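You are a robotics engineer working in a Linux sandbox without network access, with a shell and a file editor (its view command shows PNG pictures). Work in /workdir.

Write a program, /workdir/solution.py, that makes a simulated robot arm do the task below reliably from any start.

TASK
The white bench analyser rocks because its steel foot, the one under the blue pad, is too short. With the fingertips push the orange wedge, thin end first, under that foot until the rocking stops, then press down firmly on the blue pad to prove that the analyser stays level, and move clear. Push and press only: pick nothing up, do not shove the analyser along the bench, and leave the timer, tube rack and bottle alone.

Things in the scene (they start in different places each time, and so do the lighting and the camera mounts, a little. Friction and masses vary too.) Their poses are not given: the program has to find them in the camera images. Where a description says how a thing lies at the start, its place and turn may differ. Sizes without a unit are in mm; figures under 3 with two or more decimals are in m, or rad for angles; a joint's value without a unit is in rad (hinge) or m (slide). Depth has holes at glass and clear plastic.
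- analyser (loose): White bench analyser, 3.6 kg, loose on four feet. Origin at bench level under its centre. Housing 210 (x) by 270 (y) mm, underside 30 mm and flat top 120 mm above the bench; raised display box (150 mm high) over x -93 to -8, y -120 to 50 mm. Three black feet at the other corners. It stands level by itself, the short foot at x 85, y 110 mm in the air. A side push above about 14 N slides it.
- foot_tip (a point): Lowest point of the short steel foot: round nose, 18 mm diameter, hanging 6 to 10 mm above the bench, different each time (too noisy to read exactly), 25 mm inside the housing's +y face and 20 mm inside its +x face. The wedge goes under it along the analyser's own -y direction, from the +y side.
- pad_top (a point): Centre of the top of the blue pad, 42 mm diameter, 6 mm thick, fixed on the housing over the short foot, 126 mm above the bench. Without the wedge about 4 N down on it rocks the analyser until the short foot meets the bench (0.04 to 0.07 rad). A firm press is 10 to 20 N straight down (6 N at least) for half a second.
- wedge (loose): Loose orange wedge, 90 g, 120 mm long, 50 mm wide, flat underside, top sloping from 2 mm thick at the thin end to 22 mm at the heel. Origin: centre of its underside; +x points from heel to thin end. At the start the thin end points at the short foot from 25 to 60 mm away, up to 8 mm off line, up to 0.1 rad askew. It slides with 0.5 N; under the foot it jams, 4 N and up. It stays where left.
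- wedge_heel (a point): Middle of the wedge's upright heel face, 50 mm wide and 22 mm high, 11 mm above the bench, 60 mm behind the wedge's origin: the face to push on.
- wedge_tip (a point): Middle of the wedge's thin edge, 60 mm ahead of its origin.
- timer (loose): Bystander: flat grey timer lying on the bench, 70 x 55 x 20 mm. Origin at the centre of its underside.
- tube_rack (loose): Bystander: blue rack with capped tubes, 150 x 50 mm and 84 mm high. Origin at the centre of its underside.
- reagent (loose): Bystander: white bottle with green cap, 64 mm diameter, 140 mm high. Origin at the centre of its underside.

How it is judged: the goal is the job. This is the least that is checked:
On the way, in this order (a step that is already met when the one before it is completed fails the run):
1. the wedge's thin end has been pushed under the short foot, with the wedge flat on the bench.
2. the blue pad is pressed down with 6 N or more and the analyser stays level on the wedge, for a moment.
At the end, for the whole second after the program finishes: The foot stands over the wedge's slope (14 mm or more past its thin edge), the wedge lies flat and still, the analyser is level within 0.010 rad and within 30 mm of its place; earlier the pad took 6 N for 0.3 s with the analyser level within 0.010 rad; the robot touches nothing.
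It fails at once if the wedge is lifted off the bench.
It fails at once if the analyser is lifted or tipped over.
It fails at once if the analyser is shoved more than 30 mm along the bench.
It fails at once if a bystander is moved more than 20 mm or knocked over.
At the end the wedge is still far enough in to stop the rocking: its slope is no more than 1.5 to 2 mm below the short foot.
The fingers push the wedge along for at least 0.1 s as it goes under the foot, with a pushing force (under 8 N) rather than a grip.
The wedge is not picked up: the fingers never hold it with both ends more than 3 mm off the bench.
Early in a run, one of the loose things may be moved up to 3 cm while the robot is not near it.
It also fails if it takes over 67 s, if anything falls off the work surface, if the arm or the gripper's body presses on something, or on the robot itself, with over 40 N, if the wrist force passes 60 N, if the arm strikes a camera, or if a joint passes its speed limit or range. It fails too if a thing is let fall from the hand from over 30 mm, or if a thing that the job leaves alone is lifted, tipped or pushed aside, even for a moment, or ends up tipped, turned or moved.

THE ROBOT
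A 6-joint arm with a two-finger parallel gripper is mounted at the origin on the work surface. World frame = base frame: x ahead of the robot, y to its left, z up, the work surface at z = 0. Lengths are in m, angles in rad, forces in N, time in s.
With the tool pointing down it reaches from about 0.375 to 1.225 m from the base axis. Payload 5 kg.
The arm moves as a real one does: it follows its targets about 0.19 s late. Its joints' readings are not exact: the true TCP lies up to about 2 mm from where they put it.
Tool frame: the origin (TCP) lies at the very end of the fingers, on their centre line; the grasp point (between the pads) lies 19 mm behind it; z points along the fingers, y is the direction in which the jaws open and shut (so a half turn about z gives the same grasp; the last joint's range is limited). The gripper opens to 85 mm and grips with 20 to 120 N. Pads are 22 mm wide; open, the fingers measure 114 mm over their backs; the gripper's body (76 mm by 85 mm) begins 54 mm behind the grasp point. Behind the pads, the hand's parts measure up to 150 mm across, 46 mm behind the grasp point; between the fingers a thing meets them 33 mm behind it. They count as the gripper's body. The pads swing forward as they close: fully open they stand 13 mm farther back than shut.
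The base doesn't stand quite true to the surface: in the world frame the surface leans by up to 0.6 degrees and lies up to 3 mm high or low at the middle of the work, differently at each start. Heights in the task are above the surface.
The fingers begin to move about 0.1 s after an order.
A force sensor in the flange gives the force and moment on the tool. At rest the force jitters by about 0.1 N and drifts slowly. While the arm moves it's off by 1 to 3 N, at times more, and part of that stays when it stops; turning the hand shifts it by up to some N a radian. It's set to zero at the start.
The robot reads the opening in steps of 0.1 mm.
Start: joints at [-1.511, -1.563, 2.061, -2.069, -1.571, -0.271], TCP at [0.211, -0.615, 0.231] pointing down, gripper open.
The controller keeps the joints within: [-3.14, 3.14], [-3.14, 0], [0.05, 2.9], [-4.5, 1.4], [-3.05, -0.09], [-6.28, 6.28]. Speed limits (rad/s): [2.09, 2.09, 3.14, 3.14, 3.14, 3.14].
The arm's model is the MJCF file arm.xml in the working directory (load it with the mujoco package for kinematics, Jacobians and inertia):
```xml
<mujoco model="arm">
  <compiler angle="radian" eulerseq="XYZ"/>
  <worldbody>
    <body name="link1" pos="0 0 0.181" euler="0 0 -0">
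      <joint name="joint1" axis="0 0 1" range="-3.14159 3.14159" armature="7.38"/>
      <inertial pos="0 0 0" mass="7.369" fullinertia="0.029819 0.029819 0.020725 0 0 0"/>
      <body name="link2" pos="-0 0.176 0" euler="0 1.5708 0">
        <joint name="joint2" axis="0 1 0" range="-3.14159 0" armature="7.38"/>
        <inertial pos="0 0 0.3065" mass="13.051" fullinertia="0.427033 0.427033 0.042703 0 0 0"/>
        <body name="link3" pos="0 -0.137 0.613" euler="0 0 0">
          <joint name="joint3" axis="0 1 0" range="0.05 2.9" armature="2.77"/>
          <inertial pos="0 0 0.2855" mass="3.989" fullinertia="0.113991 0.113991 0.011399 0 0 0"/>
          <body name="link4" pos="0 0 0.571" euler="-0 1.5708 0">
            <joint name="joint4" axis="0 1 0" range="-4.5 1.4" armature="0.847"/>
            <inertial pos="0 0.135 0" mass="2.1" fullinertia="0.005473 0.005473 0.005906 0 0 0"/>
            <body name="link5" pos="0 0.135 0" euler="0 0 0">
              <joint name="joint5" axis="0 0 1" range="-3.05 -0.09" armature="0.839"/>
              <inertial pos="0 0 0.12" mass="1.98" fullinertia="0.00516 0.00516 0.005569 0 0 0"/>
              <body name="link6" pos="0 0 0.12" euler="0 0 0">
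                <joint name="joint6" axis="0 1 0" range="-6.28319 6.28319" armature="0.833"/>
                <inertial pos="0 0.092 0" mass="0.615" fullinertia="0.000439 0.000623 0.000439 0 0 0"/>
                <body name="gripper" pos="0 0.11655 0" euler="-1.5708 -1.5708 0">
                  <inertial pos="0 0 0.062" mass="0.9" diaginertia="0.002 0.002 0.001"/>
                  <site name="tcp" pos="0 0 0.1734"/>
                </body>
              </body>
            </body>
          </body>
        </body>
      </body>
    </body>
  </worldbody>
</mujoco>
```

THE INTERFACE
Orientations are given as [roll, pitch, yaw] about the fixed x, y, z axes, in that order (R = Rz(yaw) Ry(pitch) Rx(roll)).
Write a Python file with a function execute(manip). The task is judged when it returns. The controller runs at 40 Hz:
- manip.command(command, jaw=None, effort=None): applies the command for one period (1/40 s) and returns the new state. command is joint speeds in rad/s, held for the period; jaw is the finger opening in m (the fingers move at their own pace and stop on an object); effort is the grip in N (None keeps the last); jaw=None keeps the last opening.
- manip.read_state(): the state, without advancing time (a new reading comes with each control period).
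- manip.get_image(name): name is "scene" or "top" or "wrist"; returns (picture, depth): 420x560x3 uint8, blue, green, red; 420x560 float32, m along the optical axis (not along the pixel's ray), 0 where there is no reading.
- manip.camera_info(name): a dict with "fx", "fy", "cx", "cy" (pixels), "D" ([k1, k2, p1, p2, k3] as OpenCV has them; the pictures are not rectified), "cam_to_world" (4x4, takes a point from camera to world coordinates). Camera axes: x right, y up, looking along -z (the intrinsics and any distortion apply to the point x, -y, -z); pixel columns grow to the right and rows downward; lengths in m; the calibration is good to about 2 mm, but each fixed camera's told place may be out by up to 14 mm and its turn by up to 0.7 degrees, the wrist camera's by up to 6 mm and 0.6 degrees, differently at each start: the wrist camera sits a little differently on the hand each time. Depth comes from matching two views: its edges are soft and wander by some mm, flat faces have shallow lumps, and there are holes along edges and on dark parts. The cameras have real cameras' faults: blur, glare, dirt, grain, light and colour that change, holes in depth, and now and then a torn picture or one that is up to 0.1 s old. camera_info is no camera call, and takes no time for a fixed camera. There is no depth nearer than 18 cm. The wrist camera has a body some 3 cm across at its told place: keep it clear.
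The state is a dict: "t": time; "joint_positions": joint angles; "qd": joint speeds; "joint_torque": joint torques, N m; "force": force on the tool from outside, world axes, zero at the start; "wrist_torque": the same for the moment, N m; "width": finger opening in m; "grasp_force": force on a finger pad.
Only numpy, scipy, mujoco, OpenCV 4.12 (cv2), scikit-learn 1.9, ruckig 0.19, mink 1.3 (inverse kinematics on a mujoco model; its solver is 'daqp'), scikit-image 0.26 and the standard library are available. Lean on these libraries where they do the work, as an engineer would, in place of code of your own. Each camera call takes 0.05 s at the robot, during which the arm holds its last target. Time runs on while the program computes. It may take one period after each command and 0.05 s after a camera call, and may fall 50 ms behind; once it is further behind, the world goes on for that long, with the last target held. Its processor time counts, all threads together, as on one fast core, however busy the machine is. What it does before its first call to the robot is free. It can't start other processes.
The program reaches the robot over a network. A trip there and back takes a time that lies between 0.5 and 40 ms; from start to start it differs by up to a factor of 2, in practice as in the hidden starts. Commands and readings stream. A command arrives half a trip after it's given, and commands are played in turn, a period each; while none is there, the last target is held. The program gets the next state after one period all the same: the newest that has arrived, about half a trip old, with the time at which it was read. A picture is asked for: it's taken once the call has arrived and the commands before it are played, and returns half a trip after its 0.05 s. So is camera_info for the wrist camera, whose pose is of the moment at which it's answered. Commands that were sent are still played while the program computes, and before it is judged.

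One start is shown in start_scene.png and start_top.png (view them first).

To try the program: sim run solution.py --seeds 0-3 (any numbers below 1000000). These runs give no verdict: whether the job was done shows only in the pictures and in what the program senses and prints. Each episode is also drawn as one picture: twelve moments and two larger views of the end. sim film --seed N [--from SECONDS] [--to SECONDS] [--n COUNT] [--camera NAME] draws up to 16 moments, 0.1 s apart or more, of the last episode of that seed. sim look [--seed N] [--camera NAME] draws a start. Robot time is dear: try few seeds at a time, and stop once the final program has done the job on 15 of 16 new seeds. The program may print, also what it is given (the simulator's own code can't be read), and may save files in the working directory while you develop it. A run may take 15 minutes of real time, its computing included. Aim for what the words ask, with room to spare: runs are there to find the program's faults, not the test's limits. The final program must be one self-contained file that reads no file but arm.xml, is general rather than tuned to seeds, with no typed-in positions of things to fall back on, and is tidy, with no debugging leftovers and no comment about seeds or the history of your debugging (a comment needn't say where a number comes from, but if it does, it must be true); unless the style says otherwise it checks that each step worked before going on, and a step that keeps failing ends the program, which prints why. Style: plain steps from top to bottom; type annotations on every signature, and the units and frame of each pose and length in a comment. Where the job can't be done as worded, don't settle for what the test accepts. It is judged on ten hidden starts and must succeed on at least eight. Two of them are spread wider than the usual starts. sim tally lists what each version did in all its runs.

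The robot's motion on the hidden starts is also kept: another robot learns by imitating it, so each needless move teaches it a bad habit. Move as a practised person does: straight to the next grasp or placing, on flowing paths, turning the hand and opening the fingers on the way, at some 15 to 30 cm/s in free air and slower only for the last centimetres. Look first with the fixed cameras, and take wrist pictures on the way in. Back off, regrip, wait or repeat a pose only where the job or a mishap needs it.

View /workdir/start_scene.png

View /workdir/start_top.png

```bash
cd /workdir; ls -la; cat arm.xml | head -5; sim --help; sim run --help; sim look --help; sim film --help; nproc
```

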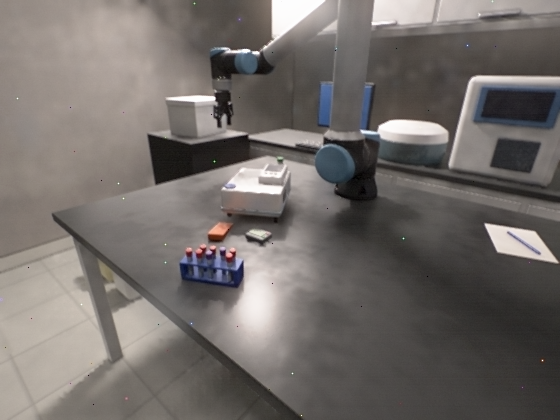

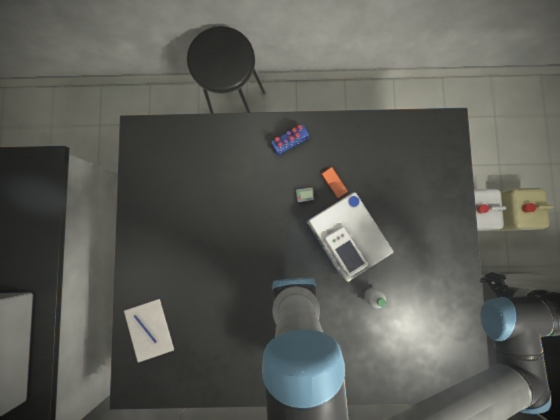

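```text
total 500
drwxr-xr-x  3 agent agent   4096 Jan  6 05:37 .
drwxr-xr-x 23 root  root    4096 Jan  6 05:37 ..
-rw-r--r--  1 agent agent   1916 Jan  1  1970 arm.xml
drwxr-xr-x  2 agent agent   4096 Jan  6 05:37 pics
-rw-r--r--  1 agent agent 269860 Jan  1  1970 start_scene.png
-rw-r--r--  1 agent agent 224412 Jan  1  1970 start_top.png
<mujoco model="arm">
  <compiler angle="radian" eulerseq="XYZ"/>
  <worldbody>
    <body name="link1" pos="0 0 0.181" euler="0 0 -0">
      <joint name="joint1" axis="0 0 1" range="-3.14159 3.14159" armature="7.38"/>
usage: sim [-h] {run,look,film,tally} ...

positional arguments:
  {run,look,film,tally}

options:
  -h, --help            show this help message and exit
usage: sim run [-h] [--seeds SEEDS] [--film] program

positional arguments:
  program

options:
  -h, --help     show this help message and exit
  --seeds SEEDS
  --film
usage: sim look [-h] [--seed SEED] [--camera CAMERA]

options:
  -h, --help       show this help message and exit
  --seed SEED
  --camera CAMERA
usage: sim film [-h] [--seed SEED] [--from START] [--to STOP] [--n N]
                [--camera CAMERA]

options:
  -h, --help       show this help message and exit
  --seed SEED
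  --from START
  --to STOP
  --n N
  --camera CAMERA
4
```

```bash
cd /workdir; mkdir -p dev; cat > dev/grab.py <<'E'
import numpy as np, pickle, time, os
def execute(manip):
    d={}
    for n in ("top","scene","wrist"):
        d[n]=(manip.get_image(n),manip.camera_info(n))
    d['s']=manip.read_state()
    print(d['s']); 
    for n in ("top","scene","wrist"): print(n,d[n][1])
    k=len([f for f in os.listdir('dev') if f.startswith('g_')])
    pickle.dump(d,open('dev/g_%d.pkl'%time.time_ns(),'wb'))
E
time sim run dev/grab.py --seeds 0-5; ls dev pics; sim tally
```

```text
seed 0: ran (1.46 s)
  peaks (forces smoothed over 0.04 s; joint_speed as a share of its limit): {'wrist_N': 0.02, 'joint_speed': 0.0}
  printed:
    {'t': 0.1583, 'joint_positions': array([-1.51100549, -1.56333146,  2.06117427, -2.06880857, -1.57078535,
           -0.27098872]), 'qd': array([-5.64761098e-06, -7.43217635e-04, -1.37800430e-03, -3.98163452e-04,
           -3.94801723e-04, -2.08918899e-04]), 'joint_torque': array([-1.23473682e-01, -4.18164016e+01, -4.15574240e+01, -4.15144128e+00,
            9.84223917e-03, -3.54667505e-02]), 'force': array([-0.17468714,  0.13241678, -0.21108378]), 'wrist_torque': array([-0.00561932, -0.0001655 , -0.005686  ]), 'grasp_force': 0.0, 'width': 0.08539799999999999}
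    top {'fx': 304.7566666666667, 'fy': 304.7566666666667, 'cx': 287.935, 'cy': 209.08583333333334, 'D': array([0., 0., 0., 0., 0.]), 'cam_to_world': array([[-0.01301602,  0.99158699, -0.12878594,  0.38643835],
           [-0.99990623, -0.01345575, -0.00254489,  0.00330636],
           [-0.00425639,  0.12874074,  0.99166915,  1.23581645],
           [ 0.        ,  0.        ,  0.        ,  1.        ]])}
    scene {'fx': 305.08333333333337, 'fy': 305.08333333333337, 'cx': 279.7916666666667, 'cy': 209.79166666666666, 'D': array([0., 0., 0., 0., 0.]), 'cam_to_world': array([[-0.60916893, -0.3373768 ,  0.71769778,  1.20857806],
           [ 0.79280797, -0.28099137,  0.54083212,  0.5452013 ],
           [ 0.01920267,  0.89845464,  0.43864622,  0.52273424],
           [ 0.        ,  0.        ,  0.        ,  1.        ]])}
    wrist {'fx': 379.49625, 'fy': 379.0675, 'cx': 282.58875, 'cy': 209.5875, 'D': array([-5.458e-02,  6.029e-02,  8.000e-05,  9.400e-04, -1.958e-02]), 'cam_to_world': array([[-9.45883491e-01,  3.11981683e-01,  8.92852182e-02,
             2.29444607e-01],
           [-3.24505347e-01, -9.10082492e-01, -2.57771482e-01,
            -6.81192272e-01],
           [ 8.36933220e-04, -2.72795320e-01,  9.62071730e-01,
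             3.74255367e-01],
           [ 0.00000000e+00,  0.00000000e+00,  0.00000000e+00,
             1.00000000e+00]])}
seed 1: ran (1.47 s)
  peaks (forces smoothed over 0.04 s; joint_speed as a share of its limit): {'wrist_N': 0.03, 'joint_speed': 0.0}
  printed:
    {'t': 0.1667, 'joint_positions': array([-1.51096046, -1.56327951,  2.0612174 , -2.0687958 , -1.57078845,
           -0.27100479]), 'qd': array([ 0.00104926, -0.00043934,  0.00075423, -0.00085738,  0.00137663,
           -0.00126892]), 'joint_torque': array([ 3.83589085e-01, -4.22531765e+01, -4.14273045e+01, -4.03951940e+00,
            7.38326775e-03, -3.21621526e-02]), 'force': array([-0.03134309,  0.19464403, -0.10984409]), 'wrist_torque': array([ 0.00420903,  0.0017034 , -0.00040879]), 'grasp_force': 0.0, 'width': 0.08539799999999999}
    top {'fx': 304.7566666666667, 'fy': 304.7566666666667, 'cx': 287.935, 'cy': 209.08583333333334, 'D': array([0., 0., 0., 0., 0.]), 'cam_to_world': array([[-0.019799  ,  0.99125557, -0.13046226,  0.36916545],
           [-0.99977141, -0.02068239, -0.00541968,  0.02446173],
           [-0.00807056,  0.13032513,  0.99143846,  1.2490695 ],
           [ 0.        ,  0.        ,  0.        ,  1.        ]])}
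    scene {'fx': 305.08333333333337, 'fy': 305.08333333333337, 'cx': 279.7916666666667, 'cy': 209.79166666666666, 'D': array([0., 0., 0., 0., 0.]), 'cam_to_world': array([[-0.58844382, -0.32500787,  0.7403403 ,  1.21860798],
           [ 0.80841452, -0.25250931,  0.53170011,  0.52928127],
           [ 0.01413609,  0.91137749,  0.41132862,  0.46503671],
           [ 0.        ,  0.        ,  0.        ,  1.        ]])}
    wrist {'fx': 379.49625, 'fy': 379.0675, 'cx': 282.58875, 'cy': 209.5875, 'D': array([-5.458e-02,  6.029e-02,  8.000e-05,  9.400e-04, -1.958e-02]), 'cam_to_world': array([[-9.45883447e-01,  3.11981752e-01,  8.92854451e-02,
             2.29442933e-01],
           [-3.24505475e-01, -9.10082416e-01, -2.57771591e-01,
            -6.81192787e-01],
           [ 8.37081266e-04, -2.72795497e-01,  9.62071679e-01,
             3.74258647e-01],
           [ 0.00000000e+00,  0.00000000e+00,  0.00000000e+00,
             1.00000000e+00]])}
seed 2: ran (1.46 s)
  peaks (forces smoothed over 0.04 s; joint_speed as a share of its limit): {'wrist_N': 0.06, 'joint_speed': 0.0}
  printed:
    {'t': 0.1583, 'joint_positions': array([-1.51097002, -1.56323915,  2.06116767, -2.0688171 , -1.57083259,
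           -0.27096649]), 'qd': array([-0.00047177,  0.00023692,  0.00074236,  0.00035452, -0.00047349,
            0.00058841]), 'joint_torque': array([-3.66307743e-01, -4.17228843e+01, -4.15877772e+01, -4.07401194e+00,
           -2.51716316e-02,  1.18245645e-01]), 'force': array([-0.23955318,  0.17171973,  0.13182819]), 'wrist_torque': array([ 0.00434577, -0.00062478,  0.00058945]), 'grasp_force': 0.0, 'width': 0.08539799999999999}
    top {'fx': 304.7566666666667, 'fy': 304.7566666666667, 'cx': 287.935, 'cy': 209.08583333333334, 'D': array([0., 0., 0., 0., 0.]), 'cam_to_world': array([[ 0.01316177,  0.99018624, -0.13913297,  0.37504806],
           [-0.99975393,  0.01551649,  0.01585309,  0.02815292],
           [ 0.01785637,  0.13889008,  0.99014681,  1.26138156],
           [ 0.        ,  0.        ,  0.        ,  1.        ]])}
    scene {'fx': 305.08333333333337, 'fy': 305.08333333333337, 'cx': 279.7916666666667, 'cy': 209.79166666666666, 'D': array([0., 0., 0., 0., 0.]), 'cam_to_world': array([[-0.61188816, -0.34888069,  0.70984164,  1.2243512 ],
           [ 0.79082885, -0.25452761,  0.55660167,  0.55725581],
           [-0.01351328,  0.90194122,  0.43164734,  0.49946418],
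           [ 0.        ,  0.        ,  0.        ,  1.        ]])}
    wrist {'fx': 379.49625, 'fy': 379.0675, 'cx': 282.58875, 'cy': 209.5875, 'D': array([-5.458e-02,  6.029e-02,  8.000e-05,  9.400e-04, -1.958e-02]), 'cam_to_world': array([[-9.45883446e-01,  3.11981746e-01,  8.92854806e-02,
             2.29435541e-01],
           [-3.24505479e-01, -9.10082466e-01, -2.57771409e-01,
            -6.81191737e-01],
           [ 8.37176265e-04, -2.72795336e-01,  9.62071725e-01,
             3.74264620e-01],
           [ 0.00000000e+00,  0.00000000e+00,  0.00000000e+00,
             1.00000000e+00]])}
seed 3: ran (1.46 s)
  peaks (forces smoothed over 0.04 s; joint_speed as a share of its limit): {'wrist_N': 0.03, 'joint_speed': 0.0}
  printed:
    {'t': 0.1583, 'joint_positions': array([-1.51101031, -1.56331091,  2.06118663, -2.06882995, -1.57081818,
           -0.27096538]), 'qd': array([-3.69593688e-04,  5.17020087e-04,  1.47993472e-03,  3.57115944e-04,
            1.16745562e-03, -7.43035351e-05]), 'joint_torque': array([-5.55768031e-01, -4.21029970e+01, -4.15082750e+01, -4.09499595e+00,
            4.56629248e-02,  3.89007463e-02]), 'force': array([-0.09851631,  0.22936168,  0.03172165]), 'wrist_torque': array([-0.00542489,  0.00346099, -0.0019138 ]), 'grasp_force': 0.0, 'width': 0.08539799999999999}
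    top {'fx': 304.7566666666667, 'fy': 304.7566666666667, 'cx': 287.935, 'cy': 209.08583333333334, 'D': array([0., 0., 0., 0., 0.]), 'cam_to_world': array([[ 0.0236545 ,  0.99324538, -0.11359615,  0.37686565],
           [-0.99970285,  0.02283165, -0.00853932,  0.01698121],
           [-0.00588805,  0.11376439,  0.99349031,  1.25762434],
           [ 0.        ,  0.        ,  0.        ,  1.        ]])}
    scene {'fx': 305.08333333333337, 'fy': 305.08333333333337, 'cx': 279.7916666666667, 'cy': 209.79166666666666, 'D': array([0., 0., 0., 0., 0.]), 'cam_to_world': array([[-0.60689682, -0.35432356,  0.71142889,  1.22209688],
           [ 0.79466071, -0.25497219,  0.55091156,  0.54563378],
           [-0.01380636,  0.89969105,  0.43630883,  0.50307293],
           [ 0.        ,  0.        ,  0.        ,  1.        ]])}
    wrist {'fx': 379.49625, 'fy': 379.0675, 'cx': 282.58875, 'cy': 209.5875, 'D': array([-5.458e-02,  6.029e-02,  8.000e-05,  9.400e-04, -1.958e-02]), 'cam_to_world': array([[-9.45883428e-01,  3.11981841e-01,  8.92853420e-02,
             2.29441618e-01],
           [-3.24505533e-01, -9.10082430e-01, -2.57771470e-01,
            -6.81191503e-01],
           [ 8.37003352e-04, -2.72795349e-01,  9.62071721e-01,
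             3.74257175e-01],
           [ 0.00000000e+00,  0.00000000e+00,  0.00000000e+00,
             1.00000000e+00]])}
seed 4: ran (1.46 s)
  peaks (forces smoothed over 0.04 s; joint_speed as a share of its limit): {'wrist_N': 0.04, 'joint_speed': 0.0}
  printed:
    {'t': 0.1583, 'joint_positions': array([-1.51099087, -1.56334781,  2.06117943, -2.06883527, -1.57081137,
           -0.2709631 ]), 'qd': array([-0.00159714, -0.00023322,  0.00011355,  0.0015583 , -0.00018898,
            0.00035395]), 'joint_torque': array([  0.25286484, -42.20675932, -41.52439736,  -4.12276915,
            -0.07641985,   0.04700913]), 'force': array([-0.20648029, -0.19419388, -0.02079503]), 'wrist_torque': array([-0.00103714, -0.00060298, -0.00511667]), 'grasp_force': 0.0, 'width': 0.08539799999999999}
    top {'fx': 304.7566666666667, 'fy': 304.7566666666667, 'cx': 287.935, 'cy': 209.08583333333334, 'D': array([0., 0., 0., 0., 0.]), 'cam_to_world': array([[ 0.00655083,  0.99086354, -0.1347091 ,  0.36886542],
           [-0.99988592,  0.004657  , -0.01436897,  0.01171824],
           [-0.01361035,  0.13478786,  0.990781  ,  1.2517083 ],
           [ 0.        ,  0.        ,  0.        ,  1.        ]])}
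    scene {'fx': 305.08333333333337, 'fy': 305.08333333333337, 'cx': 279.7916666666667, 'cy': 209.79166666666666, 'D': array([0., 0., 0., 0., 0.]), 'cam_to_world': array([[-0.59415779, -0.32408418,  0.73616979,  1.2267291 ],
           [ 0.80434016, -0.23522309,  0.54562533,  0.57061769],
           [-0.00366441,  0.91631847,  0.40043356,  0.50130298],
           [ 0.        ,  0.        ,  0.        ,  1.        ]])}
    wrist {'fx': 379.49625, 'fy': 379.0675, 'cx': 282.58875, 'cy': 209.5875, 'D': array([-5.458e-02,  6.029e-02,  8.000e-05,  9.400e-04, -1.958e-02]), 'cam_to_world': array([[-9.45883400e-01,  3.11981943e-01,  8.92852761e-02,
             2.29444997e-01],
           [-3.24505613e-01, -9.10082384e-01, -2.57771531e-01,
            -6.81193611e-01],
           [ 8.36893795e-04, -2.72795386e-01,  9.62071711e-01,
             3.74258446e-01],
           [ 0.00000000e+00,  0.00000000e+00,  0.00000000e+00,
             1.00000000e+00]])}
seed 5: ran (1.47 s)
  peaks (forces smoothed over 0.04 s; joint_speed as a share of its limit): {'wrist_N': 0.03, 'joint_speed': 0.0}
  printed:
    {'t': 0.1667, 'joint_positions': array([-1.51098667, -1.56336208,  2.06119705, -2.06882207, -1.57074595,
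           -0.27097629]), 'qd': array([-9.31751838e-04, -1.88632880e-04,  2.68845085e-04,  8.11520655e-04,
            5.19614999e-04, -7.35578360e-05]), 'joint_torque': array([-2.14279741e-01, -4.15235855e+01, -4.15811944e+01, -4.12473463e+00,
           -2.15761420e-02, -6.91290856e-02]), 'force': array([ 0.12686392,  0.07460529, -0.17050698]), 'wrist_torque': array([-0.00122762,  0.00359595,  0.00512567]), 'grasp_force': 0.0, 'width': 0.08539799999999999}
    top {'fx': 304.7566666666667, 'fy': 304.7566666666667, 'cx': 287.935, 'cy': 209.08583333333334, 'D': array([0., 0., 0., 0., 0.]), 'cam_to_world': array([[-0.02150356,  0.99179488, -0.12601794,  0.3731591 ],
           [-0.99973329, -0.02026936,  0.01106809,  0.02237652],
           [ 0.00842297,  0.12622233,  0.99196622,  1.23704337],
           [ 0.        ,  0.        ,  0.        ,  1.        ]])}
    scene {'fx': 305.08333333333337, 'fy': 305.08333333333337, 'cx': 279.7916666666667, 'cy': 209.79166666666666, 'D': array([0., 0., 0., 0., 0.]), 'cam_to_world': array([[-0.62561268, -0.31017422,  0.71582172,  1.21872502],
           [ 0.77964411, -0.28108813,  0.55959317,  0.53664703],
           [ 0.02763761,  0.90817477,  0.41767781,  0.5032546 ],
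           [ 0.        ,  0.        ,  0.        ,  1.        ]])}
    wrist {'fx': 379.49625, 'fy': 379.0675, 'cx': 282.58875, 'cy': 209.5875, 'D': array([-5.458e-02,  6.029e-02,  8.000e-05,  9.400e-04, -1.958e-02]), 'cam_to_world': array([[-9.45883421e-01,  3.11981863e-01,  8.92853376e-02,
             2.29436492e-01],
           [-3.24505553e-01, -9.10082396e-01, -2.57771561e-01,
            -6.81191160e-01],
           [ 8.36962020e-04, -2.72795434e-01,  9.62071697e-01,
             3.74262320e-01],
           [ 0.00000000e+00,  0.00000000e+00,  0.00000000e+00,
             1.00000000e+00]])}
6 run
dev:
g_1799213878390808846.pkl
g_1799213878578489610.pkl
g_1799213878732160740.pkl
g_1799213878927532609.pkl
g_1799213880892854025.pkl
g_1799213881025494860.pkl
grab.py

pics:
version 1, dev/grab.py: 6 runs, on seeds 0-5; peak wrist force 0 N, highest fall 0 mm, largest shift of a thing to be left alone 0 mm
The program as it stands hasn't run.

real	0m5.557s
user	0m0.022s
sys	0m0.004s
```

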